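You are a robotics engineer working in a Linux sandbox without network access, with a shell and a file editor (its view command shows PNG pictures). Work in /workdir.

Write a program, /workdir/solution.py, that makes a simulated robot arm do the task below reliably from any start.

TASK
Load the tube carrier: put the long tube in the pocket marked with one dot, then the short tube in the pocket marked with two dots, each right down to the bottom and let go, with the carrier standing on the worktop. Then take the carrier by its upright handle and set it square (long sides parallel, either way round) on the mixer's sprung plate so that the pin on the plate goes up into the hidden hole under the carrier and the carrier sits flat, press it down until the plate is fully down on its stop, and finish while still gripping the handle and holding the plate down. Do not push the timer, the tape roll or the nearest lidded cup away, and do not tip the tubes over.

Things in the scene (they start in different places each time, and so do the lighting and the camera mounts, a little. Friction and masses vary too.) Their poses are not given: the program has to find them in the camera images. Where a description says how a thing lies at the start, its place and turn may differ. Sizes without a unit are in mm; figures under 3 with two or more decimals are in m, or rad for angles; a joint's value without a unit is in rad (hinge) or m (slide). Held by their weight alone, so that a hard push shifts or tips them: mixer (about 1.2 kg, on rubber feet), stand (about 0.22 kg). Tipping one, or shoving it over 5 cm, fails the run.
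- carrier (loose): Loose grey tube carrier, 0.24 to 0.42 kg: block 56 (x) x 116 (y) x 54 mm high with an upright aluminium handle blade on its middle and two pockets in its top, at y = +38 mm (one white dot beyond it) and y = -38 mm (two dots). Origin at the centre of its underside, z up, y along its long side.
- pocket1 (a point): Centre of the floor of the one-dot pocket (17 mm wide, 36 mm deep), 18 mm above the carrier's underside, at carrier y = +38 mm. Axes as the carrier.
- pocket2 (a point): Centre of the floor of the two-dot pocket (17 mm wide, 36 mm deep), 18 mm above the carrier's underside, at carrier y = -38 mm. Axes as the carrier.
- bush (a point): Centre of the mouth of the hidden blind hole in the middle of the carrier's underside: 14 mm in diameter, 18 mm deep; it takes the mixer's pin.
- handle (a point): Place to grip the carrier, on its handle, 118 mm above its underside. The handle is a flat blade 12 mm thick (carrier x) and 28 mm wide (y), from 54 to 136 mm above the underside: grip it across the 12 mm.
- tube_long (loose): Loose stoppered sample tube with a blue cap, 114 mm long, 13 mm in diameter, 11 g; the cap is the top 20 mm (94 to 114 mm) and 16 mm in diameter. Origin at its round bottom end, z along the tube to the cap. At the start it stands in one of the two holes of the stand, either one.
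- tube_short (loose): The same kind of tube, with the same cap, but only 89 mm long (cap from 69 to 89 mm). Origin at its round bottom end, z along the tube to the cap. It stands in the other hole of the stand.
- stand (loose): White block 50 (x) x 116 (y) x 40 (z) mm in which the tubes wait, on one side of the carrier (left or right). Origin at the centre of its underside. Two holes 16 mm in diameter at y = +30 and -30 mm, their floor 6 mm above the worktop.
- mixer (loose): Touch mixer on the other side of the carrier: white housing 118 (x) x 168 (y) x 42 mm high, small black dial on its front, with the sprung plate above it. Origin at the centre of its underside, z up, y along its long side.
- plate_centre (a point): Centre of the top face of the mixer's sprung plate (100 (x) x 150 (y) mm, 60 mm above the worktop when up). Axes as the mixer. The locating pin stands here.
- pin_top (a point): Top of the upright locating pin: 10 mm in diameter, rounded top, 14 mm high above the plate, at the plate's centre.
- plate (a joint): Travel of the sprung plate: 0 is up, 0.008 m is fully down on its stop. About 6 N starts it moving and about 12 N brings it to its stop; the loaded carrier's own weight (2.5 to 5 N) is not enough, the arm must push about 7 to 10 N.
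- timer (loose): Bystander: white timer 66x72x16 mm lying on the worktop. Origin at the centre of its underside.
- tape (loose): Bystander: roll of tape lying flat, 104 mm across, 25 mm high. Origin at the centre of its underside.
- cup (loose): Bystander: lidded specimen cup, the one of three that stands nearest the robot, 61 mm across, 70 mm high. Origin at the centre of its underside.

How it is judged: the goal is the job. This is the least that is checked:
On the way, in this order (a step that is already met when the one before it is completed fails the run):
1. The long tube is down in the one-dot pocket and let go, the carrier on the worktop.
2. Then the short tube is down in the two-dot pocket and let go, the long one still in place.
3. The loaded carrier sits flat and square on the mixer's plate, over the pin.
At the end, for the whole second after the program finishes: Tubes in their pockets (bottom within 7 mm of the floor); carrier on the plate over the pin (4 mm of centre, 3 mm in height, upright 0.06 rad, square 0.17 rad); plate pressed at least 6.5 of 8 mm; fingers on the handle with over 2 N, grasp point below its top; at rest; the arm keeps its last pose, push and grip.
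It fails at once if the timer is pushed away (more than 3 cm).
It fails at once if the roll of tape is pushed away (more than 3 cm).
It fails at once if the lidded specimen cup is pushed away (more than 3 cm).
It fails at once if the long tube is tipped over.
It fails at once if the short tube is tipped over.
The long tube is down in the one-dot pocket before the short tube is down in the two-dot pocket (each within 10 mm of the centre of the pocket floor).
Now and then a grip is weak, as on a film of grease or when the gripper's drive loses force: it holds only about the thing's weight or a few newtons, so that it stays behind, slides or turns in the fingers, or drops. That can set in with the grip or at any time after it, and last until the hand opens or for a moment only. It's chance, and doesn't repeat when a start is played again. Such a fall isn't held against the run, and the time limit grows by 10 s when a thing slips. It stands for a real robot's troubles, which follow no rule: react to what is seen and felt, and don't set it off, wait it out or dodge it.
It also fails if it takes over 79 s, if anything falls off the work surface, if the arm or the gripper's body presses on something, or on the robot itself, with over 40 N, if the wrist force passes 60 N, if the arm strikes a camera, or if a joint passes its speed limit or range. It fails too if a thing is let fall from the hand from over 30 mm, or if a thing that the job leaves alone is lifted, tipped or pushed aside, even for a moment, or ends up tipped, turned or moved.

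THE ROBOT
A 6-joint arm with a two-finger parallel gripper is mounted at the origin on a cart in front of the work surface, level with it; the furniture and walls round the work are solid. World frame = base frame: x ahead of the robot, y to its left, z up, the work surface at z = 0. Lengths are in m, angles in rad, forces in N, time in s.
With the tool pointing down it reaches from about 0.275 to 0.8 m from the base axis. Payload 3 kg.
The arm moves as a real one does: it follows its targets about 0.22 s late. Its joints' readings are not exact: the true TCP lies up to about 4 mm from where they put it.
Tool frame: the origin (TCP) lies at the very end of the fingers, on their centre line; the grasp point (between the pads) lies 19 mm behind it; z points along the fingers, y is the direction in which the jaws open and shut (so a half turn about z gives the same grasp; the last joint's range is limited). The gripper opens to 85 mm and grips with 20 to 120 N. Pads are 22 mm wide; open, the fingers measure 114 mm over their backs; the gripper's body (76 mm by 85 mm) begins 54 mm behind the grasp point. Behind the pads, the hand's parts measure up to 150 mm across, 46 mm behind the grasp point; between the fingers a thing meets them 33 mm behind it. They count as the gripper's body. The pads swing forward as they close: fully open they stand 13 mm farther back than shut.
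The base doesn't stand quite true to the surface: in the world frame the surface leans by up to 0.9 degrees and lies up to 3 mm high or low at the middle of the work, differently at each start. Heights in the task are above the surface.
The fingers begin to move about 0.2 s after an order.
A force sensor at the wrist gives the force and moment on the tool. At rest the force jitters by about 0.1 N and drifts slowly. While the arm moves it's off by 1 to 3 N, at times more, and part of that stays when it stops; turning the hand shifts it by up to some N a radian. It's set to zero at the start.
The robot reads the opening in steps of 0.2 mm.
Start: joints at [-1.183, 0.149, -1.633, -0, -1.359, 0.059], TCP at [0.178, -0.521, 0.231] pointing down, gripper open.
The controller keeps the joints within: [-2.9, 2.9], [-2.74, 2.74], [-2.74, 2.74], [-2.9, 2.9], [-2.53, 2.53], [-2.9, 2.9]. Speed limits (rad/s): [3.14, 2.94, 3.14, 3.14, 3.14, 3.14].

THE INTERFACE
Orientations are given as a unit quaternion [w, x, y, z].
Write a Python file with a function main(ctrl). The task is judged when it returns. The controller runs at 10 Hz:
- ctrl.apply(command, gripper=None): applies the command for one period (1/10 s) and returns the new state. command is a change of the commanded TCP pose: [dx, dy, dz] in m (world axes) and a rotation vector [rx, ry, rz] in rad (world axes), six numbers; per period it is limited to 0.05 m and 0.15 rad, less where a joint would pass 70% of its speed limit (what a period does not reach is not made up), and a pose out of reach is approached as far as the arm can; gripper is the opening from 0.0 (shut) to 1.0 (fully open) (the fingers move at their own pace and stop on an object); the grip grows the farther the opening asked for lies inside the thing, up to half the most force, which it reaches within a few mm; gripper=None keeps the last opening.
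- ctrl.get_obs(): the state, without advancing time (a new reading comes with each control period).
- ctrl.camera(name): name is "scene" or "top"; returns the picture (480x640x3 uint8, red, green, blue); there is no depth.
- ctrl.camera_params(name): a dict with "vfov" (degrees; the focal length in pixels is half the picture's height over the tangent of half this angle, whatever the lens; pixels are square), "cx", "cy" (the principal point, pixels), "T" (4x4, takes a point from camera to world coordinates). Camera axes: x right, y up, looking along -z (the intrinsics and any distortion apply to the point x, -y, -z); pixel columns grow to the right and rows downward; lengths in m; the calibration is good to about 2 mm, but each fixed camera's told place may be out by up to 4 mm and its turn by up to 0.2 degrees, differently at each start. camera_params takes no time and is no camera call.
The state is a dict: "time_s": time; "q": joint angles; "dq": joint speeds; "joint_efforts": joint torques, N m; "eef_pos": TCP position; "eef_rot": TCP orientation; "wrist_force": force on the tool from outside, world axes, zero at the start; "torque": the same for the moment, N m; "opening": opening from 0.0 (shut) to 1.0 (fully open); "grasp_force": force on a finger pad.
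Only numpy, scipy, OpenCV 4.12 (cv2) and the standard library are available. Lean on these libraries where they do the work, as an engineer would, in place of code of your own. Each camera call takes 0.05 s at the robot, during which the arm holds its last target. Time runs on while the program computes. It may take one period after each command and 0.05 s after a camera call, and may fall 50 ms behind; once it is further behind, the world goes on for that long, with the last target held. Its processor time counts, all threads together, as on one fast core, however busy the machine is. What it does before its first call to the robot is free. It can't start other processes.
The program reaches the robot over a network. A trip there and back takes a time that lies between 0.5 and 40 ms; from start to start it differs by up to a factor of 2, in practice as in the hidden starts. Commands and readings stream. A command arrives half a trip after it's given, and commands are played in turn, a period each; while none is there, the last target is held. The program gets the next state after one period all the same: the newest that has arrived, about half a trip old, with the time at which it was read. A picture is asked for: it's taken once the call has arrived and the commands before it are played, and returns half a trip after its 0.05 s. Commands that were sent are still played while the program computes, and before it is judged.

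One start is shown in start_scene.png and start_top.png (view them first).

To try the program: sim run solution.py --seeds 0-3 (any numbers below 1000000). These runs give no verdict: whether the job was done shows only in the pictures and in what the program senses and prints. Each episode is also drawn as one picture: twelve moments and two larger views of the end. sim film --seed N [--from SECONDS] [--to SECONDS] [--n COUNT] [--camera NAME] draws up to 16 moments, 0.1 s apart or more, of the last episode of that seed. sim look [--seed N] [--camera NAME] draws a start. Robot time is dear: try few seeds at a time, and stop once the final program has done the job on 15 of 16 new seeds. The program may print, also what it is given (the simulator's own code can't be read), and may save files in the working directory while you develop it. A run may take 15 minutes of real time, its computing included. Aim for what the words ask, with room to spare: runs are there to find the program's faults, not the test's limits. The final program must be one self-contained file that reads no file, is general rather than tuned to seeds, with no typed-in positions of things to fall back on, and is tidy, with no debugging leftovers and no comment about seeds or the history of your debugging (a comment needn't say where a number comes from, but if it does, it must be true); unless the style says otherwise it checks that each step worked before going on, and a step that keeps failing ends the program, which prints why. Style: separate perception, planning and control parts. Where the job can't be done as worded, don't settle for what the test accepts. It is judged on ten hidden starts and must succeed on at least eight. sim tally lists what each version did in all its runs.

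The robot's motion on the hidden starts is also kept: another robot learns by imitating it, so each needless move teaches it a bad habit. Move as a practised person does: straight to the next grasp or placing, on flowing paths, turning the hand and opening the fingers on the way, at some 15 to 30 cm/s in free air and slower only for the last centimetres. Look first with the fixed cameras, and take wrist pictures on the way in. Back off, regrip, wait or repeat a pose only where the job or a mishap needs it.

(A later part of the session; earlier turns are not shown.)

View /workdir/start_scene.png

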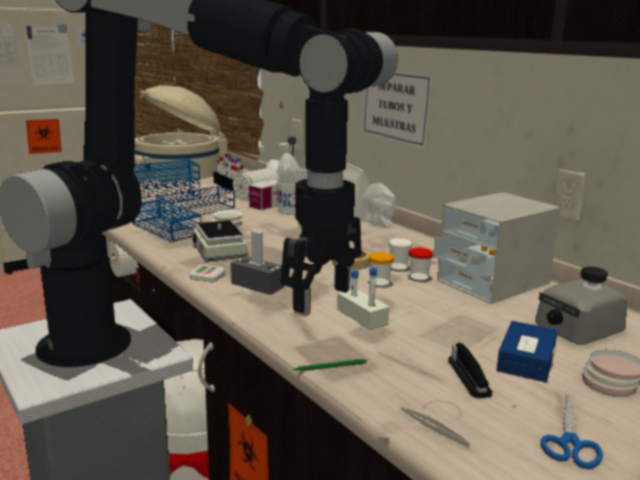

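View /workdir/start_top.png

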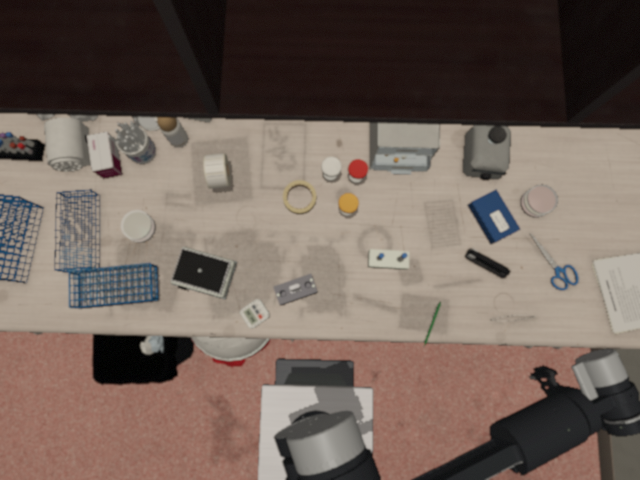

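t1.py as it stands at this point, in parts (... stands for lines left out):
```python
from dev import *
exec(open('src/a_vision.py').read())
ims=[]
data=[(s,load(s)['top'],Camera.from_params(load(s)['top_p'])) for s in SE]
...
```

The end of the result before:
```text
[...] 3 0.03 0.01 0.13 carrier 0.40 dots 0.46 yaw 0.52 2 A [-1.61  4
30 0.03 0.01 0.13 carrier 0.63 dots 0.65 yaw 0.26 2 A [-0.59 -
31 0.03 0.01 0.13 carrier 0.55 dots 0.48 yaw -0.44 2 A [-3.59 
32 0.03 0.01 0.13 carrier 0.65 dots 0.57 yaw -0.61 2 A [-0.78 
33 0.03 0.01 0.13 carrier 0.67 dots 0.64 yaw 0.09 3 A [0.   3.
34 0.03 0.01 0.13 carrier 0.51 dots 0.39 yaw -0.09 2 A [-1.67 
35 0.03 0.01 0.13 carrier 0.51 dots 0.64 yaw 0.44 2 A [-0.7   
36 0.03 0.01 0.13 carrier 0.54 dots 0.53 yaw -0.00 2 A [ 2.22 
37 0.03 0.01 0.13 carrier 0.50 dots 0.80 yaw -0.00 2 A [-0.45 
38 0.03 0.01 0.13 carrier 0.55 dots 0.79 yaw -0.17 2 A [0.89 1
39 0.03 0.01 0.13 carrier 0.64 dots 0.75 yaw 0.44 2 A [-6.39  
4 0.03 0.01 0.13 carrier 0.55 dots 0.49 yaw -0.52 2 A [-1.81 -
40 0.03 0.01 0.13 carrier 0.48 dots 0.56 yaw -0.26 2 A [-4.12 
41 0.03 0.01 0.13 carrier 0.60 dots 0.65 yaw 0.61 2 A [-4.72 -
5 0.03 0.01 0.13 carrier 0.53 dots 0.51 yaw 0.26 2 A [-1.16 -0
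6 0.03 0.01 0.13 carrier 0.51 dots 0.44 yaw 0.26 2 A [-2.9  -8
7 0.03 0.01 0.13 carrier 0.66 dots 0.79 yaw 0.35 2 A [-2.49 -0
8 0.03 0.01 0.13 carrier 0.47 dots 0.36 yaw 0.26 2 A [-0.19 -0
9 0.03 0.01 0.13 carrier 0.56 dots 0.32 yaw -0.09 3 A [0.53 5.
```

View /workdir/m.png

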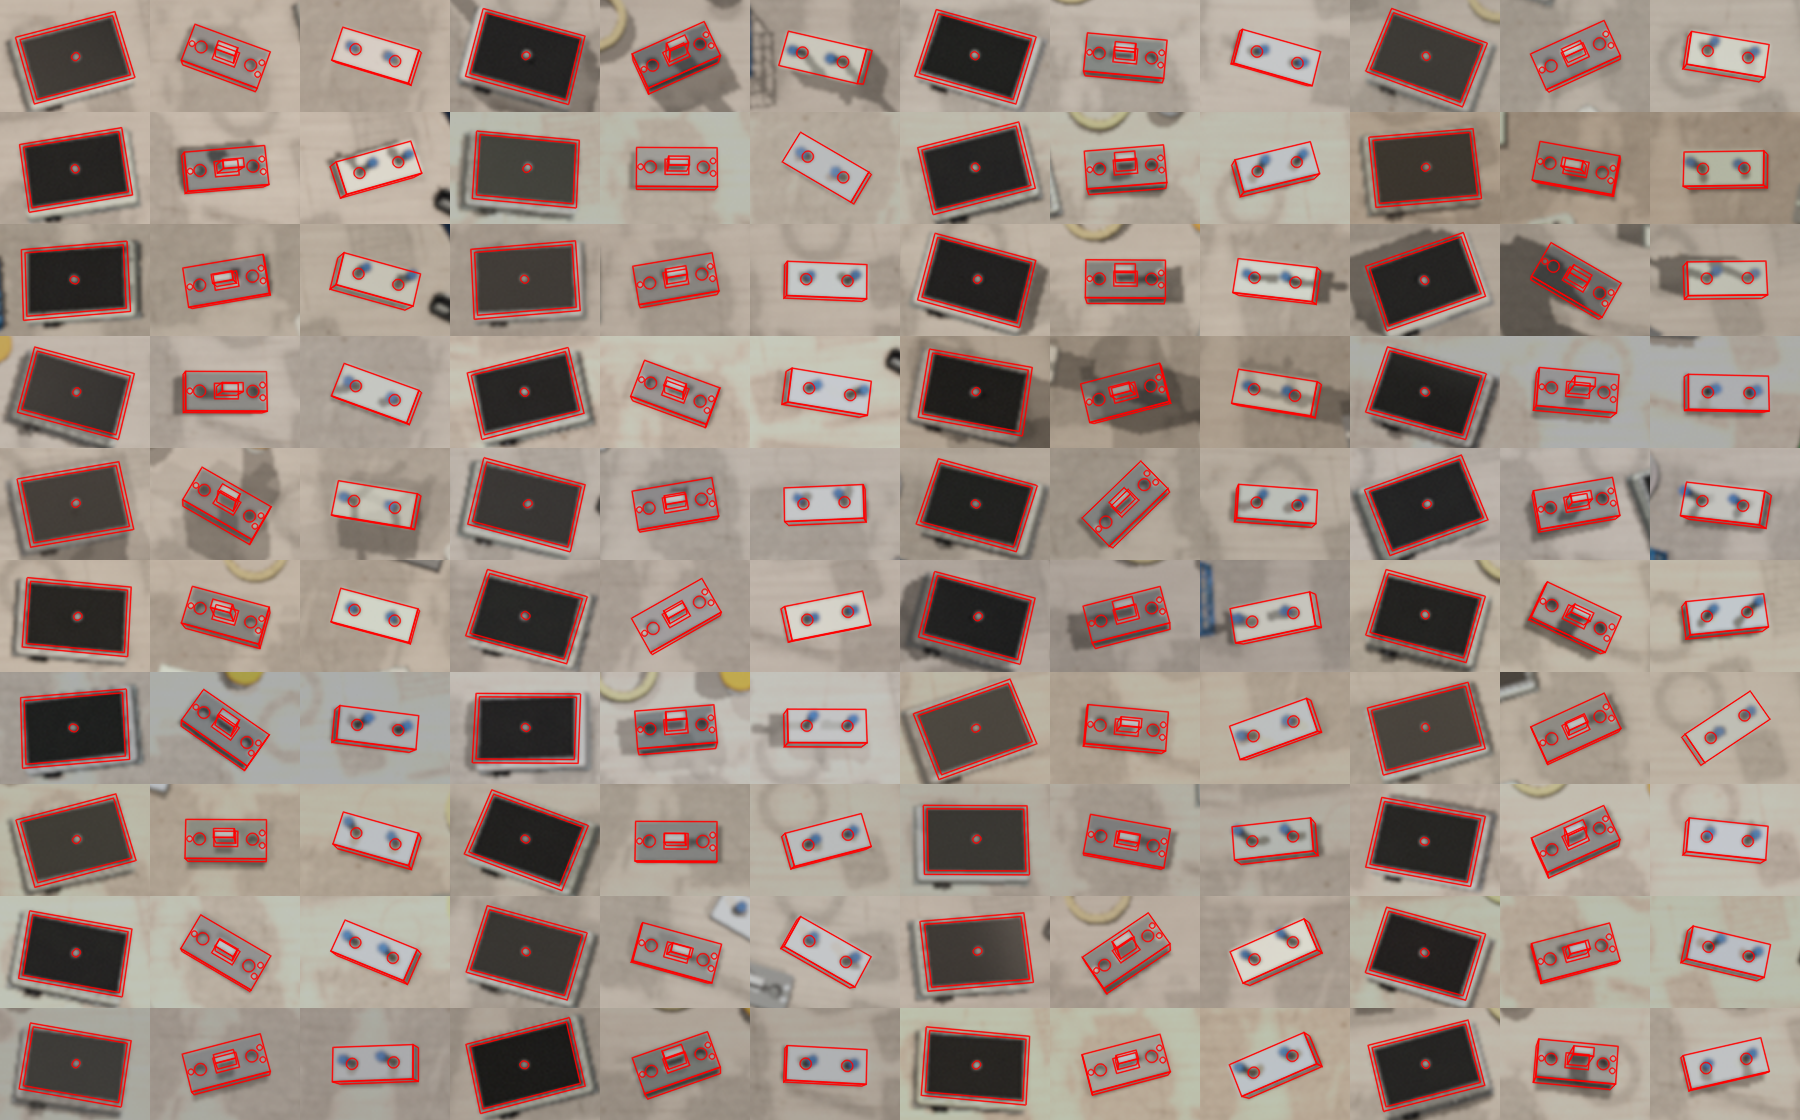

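```bash
cd /workdir; python3 - <<'E'
s=open('src/a_vision.py').read()
a=s.index('    picture, found = Picture(image, camera), []')
s=s[:a]+'''    picture = Picture(image, camera)

    def draw(pose):
        return draw_carrier(pose, camera.pose.p)

    poses = [upright(position, yaw, floor) for _, position, yaw in view.search(pattern, allowed, ALL_YAWS)[:6]]
    fit = fit_pose(picture, draw, max(poses, key=lambda p: best_shift(picture, draw(p), 2)[1]), UP * CARRIER[2], [UP * 0.05], 2)
    if fit is None:
        return None, 0.0
    # The one dot marks the +y end.
    spots = fit.pose([[(x * side, y * side, CARRIER[2]) for x, y in DOTS] for side in (1, -1)])
    grey = cv2.remap(image.mean(2, dtype=np.float32), camera.project(spots).astype(np.float32), None, cv2.INTER_LINEAR)
    flipped = np.log(grey[0] / grey[1]) @ (2, 1, 1) < 0
    return upright(fit.pose.p, fit.pose.yaw + np.pi * flipped, floor), fit.score
'''
s=s.replace('''    Each axis is a rotation vector that moves the shape's outline by about a pixel. Returns a
    function giving the misfit of any pose, the misfit's covariance, and the edge agreement.
''','''    Each axis is a rotation vector that moves the shape's outline by about a pixel.
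    Returns None if the shape is not to be seen there.
''').replace('''    if score < 0.15:
        return None, None, score''','''    if score < 0.2:
        return None''').replace('return misfit, cov + 0.15 ** 2 * np.eye(len(theta)), score','return Fit(found, misfit, cov + 0.15 ** 2 * np.eye(len(theta)), score)')
s=s.replace('def fit_pose(','''# misfit(pose, camera) is how far, in pixels, a pose would look from the one found.
Fit = namedtuple("Fit", "pose misfit cov score")


def fit_pose(''').replace('import deque','import deque, namedtuple')
s=s.replace('''def wrap(''','''def rotvec_of(R):
    return Rotation.from_matrix(R).as_rotvec()


def wrap(''').replace("twist = cv2.Rodrigues(other.R @ found.R.T)[0].ravel()","twist = rotvec_of(other.R @ found.R.T)")
open('src/a_vision.py','w').write(s)
E
cat > src/b_belief.py <<'E'


# -------------------------------------------------------- perception: belief

# The tool pose that the joints report, and its linear and angular velocity.
Reading = namedtuple("Reading", "pose velocity spin")


class Belief:
    """A Kalman filter over the things' poses and the errors of cameras, worktop and arm.

    A thing's pose is kept in the frame of what carries it: the surface, a body or the tool.
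    """
    ERRORS = {"top": [0.002] * 3 + [0.0016] * 3, "scene": [0.002] * 3 + [0.0016] * 3,
              "surface": [0.002, 0.007, 0.007], "arm": [0.002] * 5 + [0.001] * 3, "shutter": [0.0]}
    THINGS = ("carrier", "mixer", "stand", "long", "short")

    def __init__(self, cameras):
        self.cameras, self.at, sigmas = cameras, {}, []
        for name, sigma in {**self.ERRORS, **{thing: [0.0] * 6 for thing in self.THINGS}}.items():
            self.at[name] = slice(len(sigmas), len(sigmas) + len(sigma))
            sigmas += sigma
        self.x, self.P = np.zeros(len(sigmas)), np.diag(np.square(sigmas))
        self.parent, self.rotation = {}, {}

    def part(self, name, x=None):
        return (self.x if x is None else x)[self.at[name]]

    def camera(self, name, x=None):
        return self.cameras[name].corrected(self.part(name, x))

    def true_tool(self, told, x=None):
        """Where the tool really is when the joints report the pose `told`."""
        error = self.part("arm", x)
        heading = turn(UP * np.arctan2(told.p[1], told.p[0]))
        shoulder, wrist = UP * 0.3, told((0, 0, -0.33))
        at_shoulder, at_wrist = turn(heading[:, 1:] @ error[:2]), turn(heading @ error[2:5])
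        p = wrist + at_wrist @ (told.p - wrist) + heading @ error[5:]
        return Pose(shoulder + at_shoulder @ (p - shoulder), at_shoulder @ at_wrist @ told.R)

    def told_tool(self, true):
        return true * self.true_tool(true).inv() * true

    def local(self, name, x=None):
        state = self.part(name, x)
        return Pose(state[:3].copy(), turn(state[3:]) @ self.rotation[name])

    def pose(self, name, reading=None, x=None):
        if name == "surface":
            height, roll, pitch = self.part(name, x)
            R, middle = turn((roll, pitch, 0)), np.array([0.5, 0.0, 0.0])
            return Pose(middle + UP * height - R @ middle, R)
        if name == "tool":
            late = self.part("shutter", x)[0]
            return self.true_tool(Pose(reading.pose.p + late * reading.velocity, turn(late * reading.spin) @ reading.pose.R), x)
        return self.pose(self.parent[name], reading, x) * self.local(name, x)

    def jacobian(self, function, step=1e-5):
        value = function(self.x)
        J = np.zeros((len(value), len(self.x)))
        for i in np.flatnonzero(np.diag(self.P)):
            x = self.x.copy()
            x[i] += step
            J[:, i] = (function(x) - value) / step
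        return value, J

    def update(self, misfit, noise, gate=np.inf):
        """Learn that misfit(x) is zero, unless that is more than `gate` deviations from what was believed."""
        value, H = self.jacobian(misfit)
        inverse = np.linalg.inv(H @ self.P @ H.T + noise)
        if value @ inverse @ value > gate ** 2:
            return False
        gain = self.P @ H.T @ inverse
        keep = np.eye(len(self.x)) - gain @ H
        self.x, self.P = self.x - gain @ value, keep @ self.P @ keep.T + gain @ noise @ gain.T
        return True

    def reset(self, name, value, sigma):
        at = self.at[name]
        self.x[at], self.P[at], self.P[:, at] = value, 0, 0
        self.loosen(name, sigma)

    def loosen(self, name, sigma):
        self.P[self.at[name], self.at[name]] += np.diag(np.square(sigma))

    def put(self, name, parent, pose, sigma):
        self.parent[name], self.rotation[name] = parent, pose.R
        self.reset(name, np.r_[pose.p, 0, 0, 0], sigma)

    def hand_over(self, name, parent, reading):
        """The thing stays where it is but is carried by `parent` from now on."""
        def relative(x):
            return self.pose(parent, reading, x).inv() * self.pose(name, reading, x)

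        R = relative(self.x).R
        value, J = self.jacobian(lambda x: np.r_[relative(x).p, rotvec_of(relative(x).R @ R.T)])
        F = np.eye(len(self.x))
        F[self.at[name]], self.x[self.at[name]] = J, value
        self.P, self.parent[name], self.rotation[name] = F @ self.P @ F.T, parent, R

    def gripped(self, name, reading):
        """The pads have closed: they centre the thing and turn it parallel to themselves."""
        self.hand_over(name, "tool", reading)
        self.loosen(name, (0.0005, 0.03, 0.0005, 0.5, 0.004, 0.5 if name == "carrier" else 0))
        axes = slice(1, 3) if name == "carrier" else slice(2, 3)

        def off_centre(x):
            pose = self.local(name, x)
            return np.r_[pose.p[1], pose.R[1, axes] / 10]

        for _ in range(2):
            self.update(off_centre, 0.0003 ** 2 * np.eye(len(off_centre(self.x))))


class Perception:
    """Finds the things in the top picture and keeps the belief current from later pictures."""
    STANDING = (0.01, 0.01, 0, 0, 0, 0.2)
    IN_A_HOLE = (0.0005, 0.0005, 0.0002, 0.008, 0.008, 0)
    NUDGED = (0.001, 0.001, 0, 0, 0, 0.015)

    def __init__(self, cameras):
        self.belief = Belief(cameras)
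        self.backdrop = None
        self.measured = set()

    def survey(self, image):
        belief = self.belief
        camera = belief.camera("top")
        mixer = find_mixer(image, camera)
        stand, caps = find_stand(image, camera)
        carrier, score = find_carrier(image, camera, 0.0, [(mixer.p, 0.08), (stand.p, 0.045)])
        if score < 0.25:
            raise Failure("the carrier is not to be seen")
        for name, pose in ("mixer", mixer), ("stand", stand), ("carrier", carrier):
            belief.put(name, "surface", pose, self.STANDING)
            if not self.measure_body(name, "top", Picture(image, belief.camera("top")), None, 2):
                raise Failure(f"the {name} does not match its shape")

        # A cap seems the farther off its hole the higher it stands, which tells the tubes apart.
        def cap_error(name, y, pixel):
            cap = belief.pose("stand")((0, y, HOLE_FLOOR + TUBE_LENGTH[name] - CAP_HEIGHT / 2))
            return belief.camera("top").project(cap) - pixel

        def mismatch(order):
            return np.linalg.norm(cap_error(order[0], HOLE_Y, caps[0]) - cap_error(order[1], -HOLE_Y, caps[1]))

        for name, y, pixel in zip(min(("long", "short"), ("short", "long"), key=mismatch), (HOLE_Y, -HOLE_Y), caps):
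            belief.put(name, "stand", Pose((0, y, HOLE_FLOOR), np.eye(3)), self.IN_A_HOLE)
            self.measure_cap(name, pixel)

    def measure_cap(self, name, pixel):
        belief, cap = self.belief, UP * (TUBE_LENGTH[name] - CAP_HEIGHT / 2)
        return belief.update(lambda x: belief.camera("top", x).project(belief.pose(name, None, x)(cap)) - pixel,
                             0.35 ** 2 * np.eye(2), gate=5)

    def drawing(self, name, pose, eye):
        if name in BODIES:
            return BODIES[name][0](pose, eye)
        sunk = {"stand": STAND[2] - HOLE_FLOOR, "carrier": CARRIER[2] - POCKET_FLOOR}.get(self.belief.parent[name], 0)
        return draw_tube(pose, TUBE_LENGTH[name], sunk)

    def absorb(self, name, view, fit, reading):
        belief = self.belief
        return fit is not None and belief.update(
            lambda x: fit.misfit(belief.pose(name, reading, x), belief.camera(view, x)), fit.cov, gate=4.5)

    def measure_body(self, name, view, picture, reading, reach):
        draw, size = BODIES[name]
        fit = fit_pose(picture, lambda pose: draw(pose, picture.camera.pose.p),
                       self.belief.pose(name, reading), UP * size[2], [UP * 0.05], reach)
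        if self.absorb(name, view, fit, reading):
            self.measured.add((name, view))
        return (name, view) in self.measured

    def nudged(self, name):
        self.belief.loosen(name, self.NUDGED)
        self.measured -= {(name, "top"), (name, "scene")}

    def scene_picture(self, image, name, reading, gap, backdrop=None):
        """The scene picture without the parts where something may hide the named thing."""
        belief = self.belief
        camera = belief.camera("scene")
        eye, poses = camera.pose.p, {thing: belief.pose(thing, reading) for thing in belief.parent}
        poses["tool"] = belief.pose("tool", reading)

        def nearer(other):
            return np.linalg.norm((poses[other].p - eye)[:2]) < np.linalg.norm((poses[name].p - eye)[:2])

        hidden = draw_hand(poses["tool"], gap) if nearer("tool") or belief.parent[name] == "tool" else []
        for other, parent in belief.parent.items():
            if other != name and (parent == name or nearer(other)):
                hidden += self.drawing(other, poses[other], eye)
                if other == "mixer":
                    hidden += box("housing", poses[other], HOUSING, 0, HOUSING[2], eye)
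        return Picture(image, camera, hidden, backdrop)

    def study(self, image, reading, gap):
        """Take in a scene picture. A generator, so that the work can be spread over control periods."""
        belief = self.belief
        belief.reset("shutter", 0.0, [0.025])
        picture = Picture(image, belief.camera("scene"))
        eye = picture.camera.pose.p
        fit = fit_pose(picture, lambda pose: draw_wrist(pose, eye), belief.pose("tool", reading), (0, 0, -0.2), [], 7)
        self.absorb("tool", "scene", fit, reading)
        for name in [thing for thing, parent in belief.parent.items() if parent == "tool"]:
            self.measure_held(name, image, reading, gap)
        for name in BODIES:
            if belief.parent[name] != "tool" and (name, "scene") not in self.measured:
                yield
                self.measure_body(name, "scene", self.scene_picture(image, name, reading, gap), reading, 6)
        self.remember_backdrop(image, reading, gap)
        belief.reset("shutter", 0.0, [0.0])

    def measure_held(self, name, image, reading, gap):
        belief = self.belief
        picture = self.scene_picture(image, name, reading, gap, None if name == "carrier" else self.backdrop)
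        camera, pose = picture.camera, belief.pose(name, reading)
        anchor, axis = (UP * 0.03, UP * 0.05) if name == "carrier" else (UP * 0.02, camera.pose.R[:, 2] * 0.05)
        fit = fit_pose(picture, lambda p: self.drawing(name, p, camera.pose.p), pose, anchor, [axis], 6)
        if fit and not self.absorb(name, "scene", fit, reading) and fit.score > 0.45:
            belief.loosen(name, (0.004, 0, 0.008, 0, 0.05, 0))
            self.absorb(name, "scene", fit, reading)

    def remember_backdrop(self, image, reading, gap):
        """Keep the latest sight of each pixel that the hand and its load did not cover (-1 if none)."""
        belief = self.belief
        camera = belief.camera("scene")
        moving = draw_hand(belief.pose("tool", reading), gap + 0.02)
        for name in TUBE_LENGTH:
            if belief.parent[name] == "tool":
                moving += cylinder("tube", belief.pose(name, reading), 0.016, -0.015, TUBE_LENGTH[name])
        if self.backdrop is None:
            self.backdrop = np.full(image.shape, -1, np.int16)
        np.copyto(self.backdrop, image, where=~silhouette(image, camera, moving)[..., None])
E
cat > src/c_plan.py <<'E'


# ------------------------------------------------------------------ planning

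PERIOD = 0.1
DOWN = np.array([[0.0, -1, 0], [-1, 0, 0], [0, 0, -1]])  # tool pointing down, jaws along x
HALF_TURN = Pose((0, 0, 0), np.diag([-1.0, -1, 1]))
APPROACH_GAP = 0.038
CLUTTER_HEIGHT = 0.072  # the lidded cups are the tallest things left alone near the work
CLEARANCE = 0.012
CAP_IN_PADS = {"long": 0.024, "short": 0.018}  # how far the fingertips reach below the cap's top


def progress(distance, speed):
    """Share of a move done after each period: smooth ramps round a stretch at `speed`."""
    ramp = int(np.clip(np.sqrt(distance / 0.7) / PERIOD + 1, 2, 6))
    steady = max(ramp - 1, int(np.ceil(distance / speed / PERIOD)))
    velocity = np.convolve(np.ones(steady), np.hanning(ramp + 2)[1:-1] ** 0.5)
    return np.cumsum(velocity) / velocity.sum()


class Planner:
    """Turns the belief into tool poses, as the joints should report them, and into paths."""

    def __init__(self, belief):
        self.belief = belief

    def tube_grasp(self, name):
        """Jaws across the scene camera's line of sight, the direction in which the hand is best known."""
        tube = self.belief.pose(name)
        cap = tube(UP * (TUBE_LENGTH[name] - CAP_IN_PADS[name]))
        sight = cap - self.belief.camera("scene").pose.p
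        yaw = max(np.arctan2(-sight[0], sight[1]), np.arctan2(cap[1], cap[0]) - 1.15)
        return self.belief.told_tool(Pose(cap, self.belief.pose("surface").R @ turn(UP * yaw) @ DOWN))

    def handle_grasp(self):
        carrier = self.belief.pose("carrier")
        side = turn(UP * (wrap(carrier.yaw, np.pi) - carrier.yaw))
        return self.belief.told_tool(carrier * Pose(UP * (HANDLE_GRIP - PAD_CENTRE), side @ DOWN))

    def tube_over_pocket(self, name, height):
        """The held tube upright over its pocket, `height` above the floor, the jaws across the carrier."""
        carrier, held = self.belief.pose("carrier"), self.belief.local(name)
        R = carrier.R @ turn(UP * (wrap(carrier.yaw, np.pi) - carrier.yaw)) @ DOWN
        R = turn(np.cross(R @ held.R[:, 2], carrier.R[:, 2])) @ R
        return self.belief.told_tool(Pose(carrier((0, POCKET_Y[name], POCKET_FLOOR + height)) - R @ held.p, R))

    def carrier_over_plate(self, height):
        """The held carrier square over the pin, `height` above the raised plate."""
        mixer, held = self.belief.pose("mixer"), self.belief.local("carrier")
        goals = [mixer * Pose(UP * (PLATE[2] + height), side) * held.inv() for side in (np.eye(3), HALF_TURN.R)]
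        return self.belief.told_tool(max(goals, key=lambda goal: np.trace(goal.R @ DOWN.T)))

    def obstacles(self):
        """(pose, size) of what stands on the worktop."""
        belief = self.belief
        shapes = [("mixer", (*HOUSING[:2], PLATE[2] + PIN_HEIGHT)), ("stand", STAND), ("carrier", CARRIER), ("carrier", HANDLE)]
        shapes += [(name, (2 * CAP_RADIUS, 2 * CAP_RADIUS, length)) for name, length in TUBE_LENGTH.items()]
        return [(belief.pose(name), size) for name, size in shapes
                if name in belief.parent and "tool" not in (belief.parent[name], belief.parent.get(belief.parent[name]))]

    def moving_parts(self):
        """(point in the tool frame, radius) of the undersides of the hand and its load."""
        parts = [((0, y, z), radius) for side in (1, -1)
                 for y, z, radius in ((side * 0.024, 0, 0.014), (side * 0.05, -0.055, 0.025), (0, -0.04, 0.02))]
        for name, parent in self.belief.parent.items():
            if parent == "tool":
                held = self.belief.local(name)
                parts += [(held((0, y, 0)), 0.04) for y in (0.03, -0.03)] if name == "carrier" else [(held.p, CAP_RADIUS)]
        return parts

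    def safe_heights(self, places, rotations):
        """The lowest safe TCP height at each place."""
        lowest, obstacles = np.zeros(len(places)), self.obstacles()
        for point, radius in self.moving_parts():
            offset = rotations @ point
            tops = np.full(len(places), CLUTTER_HEIGHT)
            for pose, size in obstacles:
                outside = np.abs((places + offset[:, :2] - pose.p[:2]) @ turn(UP * pose.yaw)[:2, :2]) - np.array(size[:2]) / 2
                near = np.linalg.norm(np.maximum(outside, 0), axis=1) < radius + CLEARANCE
                tops[near] = np.maximum(tops[near], pose(UP * size[2])[2])
            lowest = np.maximum(lowest, tops + CLEARANCE - offset[:, 2])
        return lowest

    def path(self, start, goal, speed=0.28):
        """Poses, one a period: up, across and down, overlapping as far as the obstacles allow.

        Also returns the index at which the move across ends.
        """
        across, twist = (goal.p - start.p)[:2], rotvec_of(goal.R @ start.R.T)
        length = max(np.linalg.norm(across), 0.25 * np.linalg.norm(twist), 1e-6)
        share = np.r_[0, progress(length, speed)]
        places = start.p[:2] + np.outer(share, across)
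        inner = places[np.linalg.norm(places, axis=1).argmin()]
        places += np.outer(4 * share * (1 - share), unit(inner) * max(0, 0.38 - np.linalg.norm(inner)))
        rotations = Rotation.from_rotvec(np.outer(share, twist)).as_matrix() @ start.R
        safe = self.safe_heights(places, rotations)
        safe = np.max([safe, np.r_[safe[1:], 0], np.r_[0, safe[:-1]]], axis=0)
        safe[np.minimum(share, 1 - share) * length < 0.001] = -np.inf
        top = max(safe.max() + 0.012, start.p[2], goal.p[2])
        rise = (top - start.p[2]) * (np.r_[0, progress(top - start.p[2], 0.2)] - 1)
        fall = (goal.p[2] - top) * np.r_[0, progress(top - goal.p[2], 0.14)]

        def delayed(values, delay, count):
            return values[np.clip(np.arange(count) - delay, 0, len(values) - 1)]

        n = len(share)
        lead = next(k for k in range(len(rise)) if (top + delayed(rise, -k, n) >= safe).all())
        lag = next(k for k in range(max(n - len(fall), -lead), n + 1)
                   if (top + delayed(rise, -lead, n) + delayed(fall, k, n) >= safe).all())
        count = max(len(rise), lead + n, lead + lag + len(fall))
        heights = top + delayed(rise, 0, count) + delayed(fall, lead + lag, count)
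        poses = [Pose((*place, z), R) for place, z, R in zip(delayed(places, lead, count), heights, delayed(rotations, lead, count))]
        return poses[1:], lead + n - 2
E
cat > src/d_control.py <<'E'


# ------------------------------------------------------------------- control

class Slip(Exception):
    """The thing in the hand has been lost or has shifted."""


class Robot:
    """Streams poses to the arm, watches the grip, and works on pictures between commands."""

    def __init__(self, ctrl, perception):
        self.ctrl, self.perception = ctrl, perception
        self.history = deque([ctrl.get_obs()], maxlen=8)
        self.command = self.pose
        self.pending = deque()
        self.held_width = None

    @staticmethod
    def pose_in(obs):
        return Pose(obs["eef_pos"], Rotation.from_quat(obs["eef_rot"], scalar_first=True).as_matrix())

    @property
    def obs(self):
        return self.history[-1]

    @property
    def pose(self):
        return self.pose_in(self.obs)

    @property
    def gap(self):
        return self.obs["opening"] * FULL_OPENING

    @property
    def reading(self):
        return Reading(self.pose, np.zeros(3), np.zeros(3))

    def step(self, pose=None, gap=None):
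        pose = pose or self.command
        change = np.r_[pose.p - self.command.p, rotvec_of(pose.R @ self.command.R.T)]
        self.history.append(self.ctrl.apply(change, None if gap is None else gap / FULL_OPENING))
        self.command = pose
        if self.pending and next(self.pending[0], "done") == "done":
            self.pending.popleft()
        if self.held_width and self.gap < self.held_width - 0.0022:
            self.held_width = None
            raise Slip("it left the fingers")

    def look(self):
        """Take a scene picture; it is studied during the next periods."""
        before, image = self.obs, self.ctrl.camera("scene")
        count = len(self.pending)

        def study():
            after = next((obs for obs in self.history if obs["time_s"] > before["time_s"]), before)
            a, b, span = self.pose_in(before), self.pose_in(after), max(after["time_s"] - before["time_s"], PERIOD)
            velocity, spin = (b.p - a.p) / span, rotvec_of(b.R @ a.R.T) / span
            since = span - SHUTTER_LEAD
            reading = Reading(Pose(a.p + since * velocity, turn(since * spin) @ a.R), velocity, spin)
            yield from self.perception.study(image, reading, before["opening"] * FULL_OPENING)

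        self.pending.append(study())

    def finish_looking(self):
        while self.pending:
            for _ in self.pending.popleft():
                pass

    def follow(self, planner, goal, gap=None, looks=(0,)):
        """Travel to goal(), which may shift as the pictures taken near the end come in."""
        planned = goal()
        poses, arrival = planner.path(self.command, planned)
        shift, twist, k = np.zeros(3), np.zeros(3), 0
        while True:
            now = goal()
            to_shift, to_twist = now.p - planned.p - shift, rotvec_of(now.R @ planned.R.T) - twist
            if k >= len(poses) and not self.pending and k > arrival + max(looks, default=0) and np.linalg.norm(to_shift) < 0.0005:
                return
            if k > arrival - 6:
                share = min(1, 0.004 / max(np.linalg.norm(to_shift), 0.1 * np.linalg.norm(to_twist), 1e-9))
                shift, twist = shift + share * to_shift, twist + share * to_twist
            pose = poses[min(k, len(poses) - 1)]
            self.step(Pose(pose.p + shift, turn(twist) @ pose.R), gap)
            if k - arrival in looks:
                self.look()
            k += 1

    def grip(self, width, squeeze):
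        """Close on a thing of the given width; True if it is there."""
        for _ in range(12):
            before = self.gap
            self.step(gap=max(width - squeeze, 0))
            if self.gap < width + 0.002 and abs(self.gap - before) < 0.0005:
                break
        if abs(self.gap - width) > 0.002:
            return False
        self.held_width = self.gap
        return True

    def release(self):
        self.held_width, shut = None, self.gap
        for _ in range(8):
            self.step(gap=APPROACH_GAP)
            if self.gap > shut + 0.002:
                return
        raise Failure("the fingers do not open")


SHUTTER_LEAD = 0.15
E
cat > src/e_job.py <<'E'


def main(ctrl):
    perception = Perception({name: Camera.from_params(ctrl.camera_params(name)) for name in ("top", "scene")})
    belief = perception.belief
    planner, robot = Planner(belief), Robot(ctrl, perception)
    perception.survey(ctrl.camera("top"))
    robot.look()
    robot.finish_looking()

    def down(goal, h0, h1, speeds, limit):
        h = h0
        for _ in range(2):
            robot.step(goal(h := h - 0.002))
        base = robot.obs["wrist_force"]
        while h > h1:
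            h -= speeds(h) * PERIOD
            robot.step(goal(h))
            f = robot.obs["wrist_force"] - base
            print("  %.1f h %.1f act %s f %s m %s gf %.1f gap %.1f" % (robot.obs["time_s"], h * 1000, (robot.pose.p - goal(0).p) * 1000, f, robot.obs["torque"] * 100, robot.obs["grasp_force"], robot.gap * 1000))
            if f[2] > limit:
                break
        for _ in range(5):
            robot.step()
            print("  hold", (robot.pose.p - goal(0).p) * 1000, robot.obs["wrist_force"] - base, robot.obs["torque"] * 100)

    for name in TUBE_LENGTH:
        robot.follow(planner, lambda: planner.tube_grasp(name), APPROACH_GAP)
        print("grip", robot.grip(0.016, 0.006), robot.gap, robot.obs["grasp_force"], robot.obs["wrist_force"], robot.obs["time_s"], (robot.pose.p - robot.command.p) * 1000)
        belief.gripped(name, robot.reading)
        perception.nudged("stand")
        robot.follow(planner, lambda: planner.tube_over_pocket(name, 0.050), looks=(-3, 1))
        down(lambda h: planner.tube_over_pocket(name, h), 0.050, -0.006, lambda h: 0.015 if h > 0.028 else 0.035 if h > 0.007 else 0.01, 2)
        robot.release()
        belief.put(name, "carrier", Pose((0, POCKET_Y[name], POCKET_FLOOR), np.eye(3)), Perception.IN_A_HOLE)
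        perception.nudged("carrier")
    robot.follow(planner, planner.handle_grasp, APPROACH_GAP)
    print("grip", robot.grip(0.012, 0.012), robot.gap, robot.obs["grasp_force"], robot.obs["wrist_force"], robot.obs["time_s"])
    belief.gripped("carrier", robot.reading)
    robot.follow(planner, lambda: planner.carrier_over_plate(0.026), looks=(-3, 1))
    down(planner.carrier_over_plate, 0.026, -0.016, lambda h: 0.015 if h > -0.004 else 0.008, 15)
E
cat > hook.py <<'E'


# ---- development logging
import pickle as _pk, hashlib as _hl, time as _tm, traceback as _tb
np.set_printoptions(precision=2, suppress=True, linewidth=200)
_LOG = {"steps": [], "pics": [], "fits": []}
class _Ctrl:
    def __init__(s, c): s.c = c; s.t = _tm.process_time(); s.worst = 0
    def get_obs(s): return s.c.get_obs()
    def camera_params(s, n): return s.c.camera_params(n)
    def apply(s, a, g=None):
        dt = _tm.process_time() - s.t
        o = s.c.apply(a, g); _LOG["steps"].append((np.array(a), g, o, dt)); s.t = _tm.process_time(); return o
    def camera(s, n):
        im = s.c.camera(n); _LOG["pics"].append((n, len(_LOG["steps"]), im)); s.t = _tm.process_time(); return im
_absorb = Perception.absorb
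def absorb(self, name, view, fit, reading):
    b = self.belief
    if fit is None:
        print("    see", name, view, "none"); return False
    m = fit.misfit(b.pose(name, reading), b.camera(view))
    before = b.x.copy()
    ok = _absorb(self, name, view, fit, reading)
    if VERBOSE or not ok:
      print("    see", name, view, "ok" if ok else "REJECT", "score %.2f" % fit.score, "misfit", m, "sd", np.sqrt(np.diag(fit.cov)),
          ("late %.0f v %s" % (b.part("shutter")[0] * 1000, reading.velocity)) if name == "tool" else "",
          ("in hand", b.local(name).p * 1000, np.degrees(b.local(name).R[:2, 2])) if b.parent.get(name) == "tool" else "")
    cam = b.camera(view)
    dr = draw_wrist(fit.pose, cam.pose.p) if name == "tool" else self.drawing(name, fit.pose, cam.pose.p)
    _LOG["fits"].append((name, view, ok, _PIC[0].image, _PIC[0].usable, [_PIC[0].camera.project(p) for _, p in dr]))
    return ok
Perception.absorb = absorb
_fit_pose = fit_pose; _PIC = [None]
def fit_pose(picture, *a):
    _PIC[0] = picture; return _fit_pose(picture, *a)
VERBOSE = True
_main = main
def main(ctrl):
    key = _hl.md5(ctrl.camera_params("top")["T"].tobytes()).hexdigest()[:6]
    print("key", key)
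    _LOG["cams"] = {n: ctrl.camera_params(n) for n in ("top", "scene")}; _LOG["obs0"] = ctrl.get_obs()
    try:
        _main(_Ctrl(ctrl))
    except Exception:
        print(_tb.format_exc())
    finally:
        print("slowest periods", np.sort([s[3] for s in _LOG["steps"]])[-4:])
        _pk.dump(_LOG, open("/workdir/logs/%s.pkl" % key, "wb"))
E
cat > run.sh <<'E'
#!/bin/bash
cd /workdir; mkdir -p logs
cat src/[a-e]_*.py > solution.py; cat solution.py hook.py $EXTRA > devsol.py
sim run devsol.py --seeds $1 > out.txt
python3 - <<'P'
import re,os
for m in re.finditer(r'seed (\d+): (?:.*\n){1,6}?\s+key (\w+)',open('out.txt').read()):
    if os.path.exists(f'logs/{m[2]}.pkl'): os.rename(f'logs/{m[2]}.pkl',f'logs/{m[1]}.pkl')
P
cat out.txt
E
cat > fits.py <<'E'
from dev import *
ims=[]
for sd in sys.argv[2:]:
  for name,view,ok,im,us,polys in pickle.load(open(f'logs/{sd}.pkl','rb'))['fits']:
    if sys.argv[1]!='all' and name not in sys.argv[1].split(','): continue
    px=np.concatenate(polys); c=(px.min(0)+px.max(0))/2; k=4; size=(64,76); lo=np.round(c-np.array(size)/2)
    im=im.copy(); im[~us,1]=im[~us,1]//2+60
    M=np.array([[k,0,(-lo[0]+.5)*k-.5],[0,k,(-lo[1]+.5)*k-.5]],float)
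    o=cv2.warpAffine(im[:,:,::-1].copy(),M,(size[0]*k,size[1]*k),flags=cv2.INTER_CUBIC)
    for p in polys: cv2.polylines(o,[cv2.convexHull(np.round(((p-lo+.5)*k-.5)*16).astype(np.int32))],True,(0,0,255),1,cv2.LINE_AA,4)
    cv2.putText(o,f'{sd} {name} {ok}',(2,12),0,.45,(0,255,255)); ims.append(o)
sheet(ims,7)
E
chmod +x run.sh; ./run.sh 0; python3 fits.py all 0
```

```text
seed 0: ran (29.72 s, 0.24 s of it while the program computed)
  peaks (forces smoothed over 0.04 s; joint_speed as a share of its limit): {'wrist_N': 33.22, 'joint_speed': 0.36}
  printed:
    key e6b6ac
        see mixer top ok score 0.75 misfit [0.33 0.47 0.33] sd [0.17 0.16 0.16]  
        see stand top ok score 0.53 misfit [-0.52 -0.12  0.53] sd [0.31 0.19 0.23]  
        see carrier top ok score 0.62 misfit [-0.01 -0.05 -0.  ] sd [0.18 0.17 0.17]  
        see tool scene ok score 0.70 misfit [-0.55 -1.86] sd [0.16 0.16] late 0 v [0. 0. 0.] 
        see carrier scene none
        see mixer scene ok score 0.82 misfit [ 0.24 -0.19  0.13] sd [0.22 0.16 0.2 ]  
        see stand scene ok score 0.57 misfit [ 0.32 -1.95  0.36] sd [0.2  0.17 0.21]  
        see tool scene ok score 0.59 misfit [-2.57 -0.49] sd [0.17 0.17] late -6 v [ 0.02  0.08 -0.13] 
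        see carrier scene ok score 0.60 misfit [ 0.39 -0.17  0.22] sd [0.16 0.17 0.16]  
    grip True 0.014085714285714286 58.365517258644104 [ 0.08 -0.43  9.73] 5.3 [0.69 0.13 1.77]
        see tool scene ok score 0.62 misfit [ 0.48 -0.35] sd [0.17 0.17] late -12 v [-0.02 -0.21 -0.01] 
        see long scene ok score 0.54 misfit [-0.05 -0.71  0.12] sd [0.18 0.22 0.22]  ('in hand', array([ 1.54, -0.02, 90.73]), array([-0.13, -0.01]))
        see stand scene ok score 0.63 misfit [ 0.5   0.25 -0.88] sd [0.2  0.16 0.19]  
        see tool scene ok score 0.67 misfit [-0.   -0.18] sd [0.16 0.17] late -3 v [-0.01 -0.04 -0.12] 
        see long scene ok score 0.69 misfit [ 0.01 -0.15 -0.34] sd [0.19 0.43 0.21]  ('in hand', array([ 1.29, -0.02, 90.76]), array([-0.29,  0.02]))
      8.2 h 44.5 act [ 0.41 -0.32 49.87] f [-0.66  0.35  0.12] m [-1.2  -1.78  0.05] gf 58.5 gap 13.9
      8.3 h 43.0 act [ 0.33 -0.37 47.51] f [-0.2  -0.2  -0.11] m [-1.16 -1.8  -0.68] gf 58.5 gap 13.9
      8.4 h 41.5 act [ 0.26 -0.52 45.57] f [-0.18 -0.11 -0.02] m [-0.58 -1.08  0.29] gf 58.5 gap 13.9
      8.5 h 40.0 act [ 0.25 -0.58 43.88] f [-0.03  0.59 -0.24] m [-1.04 -2.48  2.78] gf 58.5 gap 13.9
      8.6 h 38.5 act [ 0.23 -0.58 42.28] f [-0.03 -0.4  -0.61] m [-1.48 -1.21  0.19] gf 58.5 gap 13.9
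      8.7 h 37.0 act [ 0.21 -0.61 40.72] f [-0.02 -0.37  0.17] m [-0.78 -0.75 -0.91] gf 58.5 gap 13.9
      8.8 h 35.5 act [ 0.21 -0.63 39.18] f [ 0.15  0.07 -0.4 ] m [-2.01 -1.31  1.08] gf 58.5 gap 13.9
      8.9 h 34.0 act [ 0.17 -0.62 37.64] f [-0.07 -0.24 -0.1 ] m [-1.88 -1.62 -1.03] gf 58.5 gap 13.9
      9.0 h 32.5 act [ 0.18 -0.63 36.14] f [-0.06 -0.11  0.17] m [-1.57 -1.34 -1.93] gf 58.5 gap 13.9
      9.1 h 31.0 act [ 0.18 -0.62 34.66] f [-0.42 -0.22 -0.2 ] m [-2.49 -0.27  0.19] gf 58.5 gap 13.9
      9.2 h 29.5 act [ 0.17 -0.64 33.14] f [-0.34 -0.46 -0.42] m [-2.03 -0.48 -0.15] gf 58.5 gap 13.9
      9.3 h 28.0 act [ 0.15 -0.65 31.61] f [-0.03 -0.32 -0.22] m [-0.57 -0.03 -0.29] gf 58.5 gap 13.9
      9.4 h 24.5 act [ 0.16 -0.61 30.07] f [-0.19 -0.15  0.35] m [-3.07 -0.82  0.52] gf 58.5 gap 13.9
      9.5 h 21.0 act [ 0.17 -0.24 27.87] f [-0.14  0.07 -0.34] m [-1.17 -0.76 -0.09] gf 58.5 gap 13.9
      9.6 h 17.5 act [ 0.15 -0.27 24.88] f [ 0.66 -0.32  0.59] m [-1.16 -2.28 -1.06] gf 58.5 gap 13.9
      9.7 h 14.0 act [ 0.08 -0.31 21.52] f [-0.21 -0.16 -0.5 ] m [-1.6  -1.43  0.18] gf 58.5 gap 13.9
      9.8 h 10.5 act [ 0.06 -0.31 18.07] f [-0.06 -0.2  -0.17] m [-2.71 -0.82  0.98] gf 58.5 gap 13.9
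      9.9 h 7.0 act [ 0.07 -0.33 14.62] f [-0.24  0.29 -0.37] m [-2.25 -1.66  0.25] gf 58.5 gap 13.9
      10.0 h 6.0 act [ 0.05 -0.34 11.2 ] f [-0.48  0.38 -0.9 ] m [-2.15 -0.46  0.63] gf 58.5 gap 13.9
      10.1 h 5.0 act [-0.04 -0.36  8.54] f [ 0.12  0.02 -0.22] m [-0.65 -1.49  0.25] gf 58.5 gap 13.9
      10.2 h 4.0 act [ 0.01 -0.37  6.93] f [-0.26  0.22 -0.34] m [-1.52 -1.63 -0.09] gf 58.5 gap 13.9
      10.3 h 3.0 act [ 0.08 -0.36  5.77] f [ 0.05 -0.34 -0.24] m [-0.92 -1.37 -0.56] gf 58.5 gap 13.9
      10.4 h 2.0 act [ 0.12 -0.37  4.71] f [-0.32  0.18 -0.06] m [-1.47 -2.27 -0.14] gf 58.5 gap 13.9
      10.5 h 1.0 act [ 0.11 -0.38  3.66] f [ 0.05 -0.04 -0.1 ] m [-0.75 -1.16  0.  ] gf 58.5 gap 13.9
      10.6 h -0.0 act [ 0.09 -0.38  2.62] f [ 0.05 -0.24 -0.18] m [-1.07 -1.83 -0.34] gf 58.5 gap 13.9
      10.7 h -1.0 act [ 0.08 -0.37  1.6 ] f [ 0.12 -0.2   0.12] m [-1.57 -1.96  0.18] gf 58.5 gap 13.9
      10.8 h -2.0 act [ 0.08 -0.38  0.61] f [-0.58 -0.18  4.1 ] m [ 0.13  0.6  -0.58] gf 58.8 gap 13.9
      hold [ 0.49 -0.35  0.45] [-0.84  0.1  15.15] [ 0.99 31.07 -1.61]
      hold [ 0.76 -0.35  0.42] [-1.55  0.24 18.59] [ 2.61 45.58  1.1 ]
      hold [ 0.86 -0.31  0.38] [-1.92  0.2  20.11] [ 2.84 52.45  0.51]
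      hold [ 0.9  -0.31  0.37] [-1.98  0.32 20.65] [ 3.06 56.14  0.  ]
      hold [ 0.94 -0.31  0.38] [-2.1   0.22 20.91] [ 3.79 58.08  0.63]
        see tool scene ok score 0.60 misfit [-0.02 -0.32] sd [0.18 0.16] late -6 v [ 0.01  0.07 -0.13] 
        see carrier scene ok score 0.66 misfit [ 0.08 -0.03  0.1 ] sd [0.16 0.17 0.16]  
    grip False 0.013623887587822014 58.42847228050232 [-0.03 -0.34 11.32] 14.3583 [0.93 0.14 2.08]
        see tool scene ok score 0.67 misfit [ 0.31 -0.22] sd [0.17 0.17] late -8 v [-0.03 -0.2   0.  ] 
        see short scene ok score 0.39 misfit [-0.42 -0.86  0.6 ] sd [0.2  0.21 0.47]  ('in hand', array([ 1.71, -0.12, 71.45]), array([ 0.01, -0.02]))
        see stand scene ok score 0.62 misfit [0.59 0.53 0.66] sd [0.17 0.16 0.17]  
        see tool scene ok score 0.63 misfit [-0.02 -0.03] sd [0.17 0.17] late -1 v [-0.01 -0.04 -0.09] 
        see short scene ok score 0.45 misfit [-0.23 -0.57 -0.89] sd [0.21 0.29 0.41]  ('in hand', array([ 2.67, -0.15, 70.96]), array([-0.12, -0.01]))
      17.9 h 44.5 act [ 0.31 -1.54 49.56] f [0.55 0.24 0.22] m [-0.44 -0.75 -0.85] gf 58.5 gap 13.6
      18.0 h 43.0 act [ 0.27 -1.06 47.36] f [0.38 0.34 0.81] m [-1.22 -2.85 -0.16] gf 58.5 gap 13.6
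      18.1 h 41.5 act [ 0.23 -0.86 45.51] f [0.41 0.33 0.62] m [-0.98 -0.8   0.36] gf 58.5 gap 13.6
      18.2 h 40.0 act [ 0.19 -0.82 43.84] f [ 0.45 -0.15  0.04] m [-0.99 -2.13  1.52] gf 58.5 gap 13.6
      18.3 h 38.5 act [ 0.15 -0.74 42.24] f [ 0.26 -0.3   0.11] m [-1.19 -0.05 -0.33] gf 58.5 gap 13.6
      18.4 h 37.0 act [ 0.16 -0.7  40.7 ] f [ 0.4  -0.47  0.78] m [-0.95 -2.43  0.6 ] gf 58.5 gap 13.6
      18.5 h 35.5 act [ 0.14 -0.67 39.16] f [ 0.5  -0.24  0.18] m [-2.54 -2.29  0.49] gf 58.5 gap 13.6
      18.6 h 34.0 act [ 0.13 -0.66 37.65] f [0.2  0.05 0.73] m [-1.16 -1.24 -0.55] gf 58.5 gap 13.6
      18.7 h 32.5 act [ 0.11 -0.64 36.14] f [ 0.27 -0.21  0.07] m [-0.07 -1.57  0.25] gf 58.5 gap 13.6
      18.8 h 31.0 act [ 0.08 -0.65 34.61] f [ 0.18 -0.24  0.47] m [-1.56 -2.8   1.25] gf 58.5 gap 13.6
      18.9 h 29.5 act [ 0.1  -0.65 33.12] f [0.3  0.17 0.15] m [-2.13 -1.92 -0.38] gf 58.5 gap 13.6
      19.0 h 28.0 act [ 0.1  -0.63 31.62] f [ 0.41 -0.12  0.12] m [-0.88 -2.36  0.52] gf 58.5 gap 13.6
      19.1 h 24.5 act [ 0.1  -0.65 30.08] f [ 0.07 -0.38  0.29] m [-2.34 -1.54  0.17] gf 58.5 gap 13.6
      19.2 h 21.0 act [ 0.18 -0.63 27.92] f [ 0.3  -0.24  0.66] m [-1.   -0.17  0.57] gf 58.5 gap 13.6
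      19.3 h 17.5 act [ 0.14 -0.65 24.91] f [-0.24 -0.11  0.2 ] m [-1.55 -1.71 -0.36] gf 58.5 gap 13.6
      19.4 h 14.0 act [ 0.07 -0.64 21.55] f [ 0.16 -0.39 -0.28] m [-2.06  0.68  0.04] gf 58.5 gap 13.6
      19.5 h 10.5 act [ 0.07 -0.63 18.14] f [-0.04 -0.2   0.23] m [-1.26 -2.18  0.02] gf 58.5 gap 13.6
      19.6 h 7.0 act [ 0.06 -0.61 14.65] f [ 0.68 -0.24  0.37] m [-0.64 -3.1   0.17] gf 58.5 gap 13.6
      19.7 h 6.0 act [ 0.04 -0.64 11.22] f [ 0.26  0.35 -0.05] m [ 1.71 -2.65  0.61] gf 58.5 gap 13.6
      19.8 h 5.0 act [-0.02 -0.62  8.6 ] f [ 0.59 -0.13  0.45] m [ 1.98 -5.13 -1.05] gf 58.5 gap 13.6
      19.9 h 4.0 act [ 0.01 -0.62  6.96] f [ 0.21 -0.44  0.07] m [ 2.32 -3.88  0.48] gf 58.5 gap 13.6
      20.0 h 3.0 act [ 0.05 -0.63  5.8 ] f [ 0.49 -0.24  0.63] m [ 2.44 -3.57 -0.42] gf 58.5 gap 13.6
      20.1 h 2.0 act [ 0.09 -0.64  4.74] f [0.68 0.17 0.17] m [ 4.82 -2.15  0.28] gf 58.5 gap 13.6
      20.2 h 1.0 act [ 0.07 -0.64  3.67] f [ 0.53 -0.03  0.58] m [ 3.31 -4.86  0.32] gf 58.5 gap 13.6
      20.3 h -0.0 act [ 0.1  -0.63  2.65] f [ 0.56 -0.1   0.41] m [ 5.77 -3.56 -0.78] gf 58.5 gap 13.6
      20.4 h -1.0 act [ 0.08 -0.64  1.63] f [ 0.41 -0.22  0.65] m [ 4.53 -3.55  0.42] gf 58.5 gap 13.6
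      20.5 h -2.0 act [ 0.33 -0.68  1.23] f [-0.76  0.14 17.08] m [ 5.95 33.4  -0.25] gf 60.0 gap 13.6
      hold [ 0.69 -0.69  1.12] [-1.66  0.44 25.54] [ 9.82 61.7  -0.84]
      hold [ 0.96 -0.71  1.08] [-2.17  0.67 30.4 ] [10.76 78.62 -0.49]
      hold [ 1.06 -0.72  1.05] [-2.65  0.74 32.31] [13.18 85.85 -1.92]
      hold [ 1.11 -0.69  1.04] [-2.72  0.78 33.  ] [12.75 89.98 -0.73]
      hold [ 1.1  -0.71  1.01] [-2.74  0.71 33.28] [15.05 91.17 -1.38]
        see tool scene ok score 0.63 misfit [ 0.06 -0.11] sd [0.18 0.16] late 1 v [ 0.01  0.08 -0.02] 
        see carrier scene ok score 0.55 misfit [-0.01  0.27  0.12] sd [0.16 0.21 0.16]  
    grip True 0.011314754098360656 61.98566436767578 [0.14 0.16 4.48] 23.2167
        see tool scene ok score 0.68 misfit [-0.15  0.2 ] sd [0.17 0.17] late 2 v [ 0.03 -0.21 -0.  ] 
        see carrier scene ok score 0.48 misfit [0.36 0.66 0.28] sd [0.16 0.16 0.17]  ('in hand', array([ -1.03,   0.04, 101.71]), array([0.13, 0.01]))
        see tool scene ok score 0.68 misfit [-0.26  0.21] sd [0.16 0.17] late 10 v [ 0.01 -0.04 -0.04] 
        see carrier scene ok score 0.52 misfit [0.13 0.17 0.39] sd [0.19 0.17 0.22]  ('in hand', array([ -1.21,   0.04, 101.84]), array([0.13, 0.01]))
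      25.7 h 20.5 act [ 0.46 -0.25 25.53] f [-0.35  0.3   0.22] m [-1.21 -0.67 -0.1 ] gf 64.9 gap 11.1
      25.8 h 19.0 act [ 1.25 -0.76 24.47] f [-0.09  0.19 -0.03] m [1.01 1.83 0.07] gf 64.9 gap 11.1
      25.9 h 17.5 act [ 2.01 -1.14 23.58] f [ 0.13  0.26 -0.05] m [0.84 1.66 0.19] gf 64.9 gap 11.1
      26.0 h 16.0 act [ 2.59 -1.39 22.57] f [0.16 0.17 0.33] m [-1.12 -2.66 -1.09] gf 64.9 gap 11.1
      26.1 h 14.5 act [ 1.67 -1.09 20.05] f [ 0.61 -0.04  0.2 ] m [ 0.45  0.83 -0.01] gf 64.9 gap 11.1
      26.2 h 13.0 act [ 0.81 -0.75 17.54] f [-0.2   0.07 -0.2 ] m [ 0.01  1.86 -0.82] gf 64.9 gap 11.1
      26.3 h 11.5 act [ 0.47 -0.62 15.62] f [ 0.03  0.11 -0.19] m [ 0.77 -0.44  0.45] gf 64.9 gap 11.1
      26.4 h 10.0 act [ 0.32 -0.57 13.95] f [ 0.24 -0.15 -0.2 ] m [-0.87  1.44  0.28] gf 64.9 gap 11.1
      26.5 h 8.5 act [ 0.19 -0.53 12.32] f [ 0.15  0.62 -0.26] m [-0.6   0.39 -0.12] gf 64.9 gap 11.1
      26.6 h 7.0 act [ 0.12 -0.5  10.75] f [-0.15  0.26 -0.06] m [-1.95  1.96 -0.63] gf 64.9 gap 11.1
      26.7 h 5.5 act [ 0.07 -0.48  9.22] f [-0.03  0.02 -0.07] m [-0.15 -0.22  0.13] gf 64.9 gap 11.1
      26.8 h 4.0 act [ 0.04 -0.46  7.67] f [-0.3  -0.06 -0.16] m [-1.65  1.    0.01] gf 64.9 gap 11.1
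      26.9 h 2.5 act [ 0.02 -0.46  6.14] f [-0.03  0.5  -0.16] m [-0.3  -0.22  1.18] gf 64.9 gap 11.1
      27.0 h 1.0 act [ 0.02 -0.47  4.65] f [ 0.29  0.03 -0.07] m [0.87 0.17 0.17] gf 64.9 gap 11.1
      27.1 h -0.5 act [-0.   -0.47  3.15] f [ 0.4   0.32 -0.31] m [-0.05  0.98  0.6 ] gf 64.9 gap 11.1
      27.2 h -2.0 act [ 0.1  -0.5   1.86] f [-0.06  1.22  4.72] m [ 7.14 15.32 -1.09] gf 65.7 gap 11.1
      27.3 h -3.5 act [ 0.2  -0.53  0.79] f [-0.05  1.44  5.68] m [ 7.1  29.53 -2.57] gf 65.8 gap 11.1
      27.4 h -5.0 act [ 0.22 -0.55 -0.73] f [-0.37  1.35  7.05] m [ 9.58 28.74 -1.78] gf 66.0 gap 11.1
      27.5 h -5.8 act [ 0.2  -0.54 -2.36] f [0.05 1.71 8.19] m [15.37 28.09 -1.86] gf 66.1 gap 11.1
      27.6 h -6.6 act [ 0.22 -0.54 -3.64] f [-0.22  1.74  9.13] m [19.28 27.46 -1.33] gf 66.3 gap 11.1
      27.7 h -7.4 act [ 0.22 -0.54 -4.61] f [-0.37  2.05  9.37] m [24.27 28.34 -2.98] gf 66.4 gap 11.1
      27.8 h -8.2 act [ 0.26 -0.56 -5.39] f [-0.39  1.96 10.1 ] m [24.93 32.72 -2.4 ] gf 66.4 gap 11.1
      27.9 h -9.0 act [ 0.35 -0.59 -5.97] f [-0.94  2.85 17.8 ] m [43.16 52.78 -2.79] gf 67.6 gap 11.1
      hold [ 0.44 -0.61 -5.99] [-2.08  3.74 20.3 ] [58.28 80.26 -2.43]
      hold [ 0.49 -0.67 -6.01] [-2.24  3.55 22.67] [51.94 88.88 -1.57]
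      hold [ 0.62 -0.72 -6.01] [-3.22  3.28 23.82] [ 52.05 109.03  -0.54]
      hold [ 0.61 -0.72 -6.03] [-3.17  3.18 24.11] [ 51.7  108.69  -1.63]
      hold [ 0.6  -0.71 -6.02] [-3.24  3.29 24.26] [ 51.09 107.74  -0.89]
    slowest periods [0.03 0.05 0.05 0.06]
seed 0 drawn, picture: /workdir/pics/film_20_0.png
1 run
```

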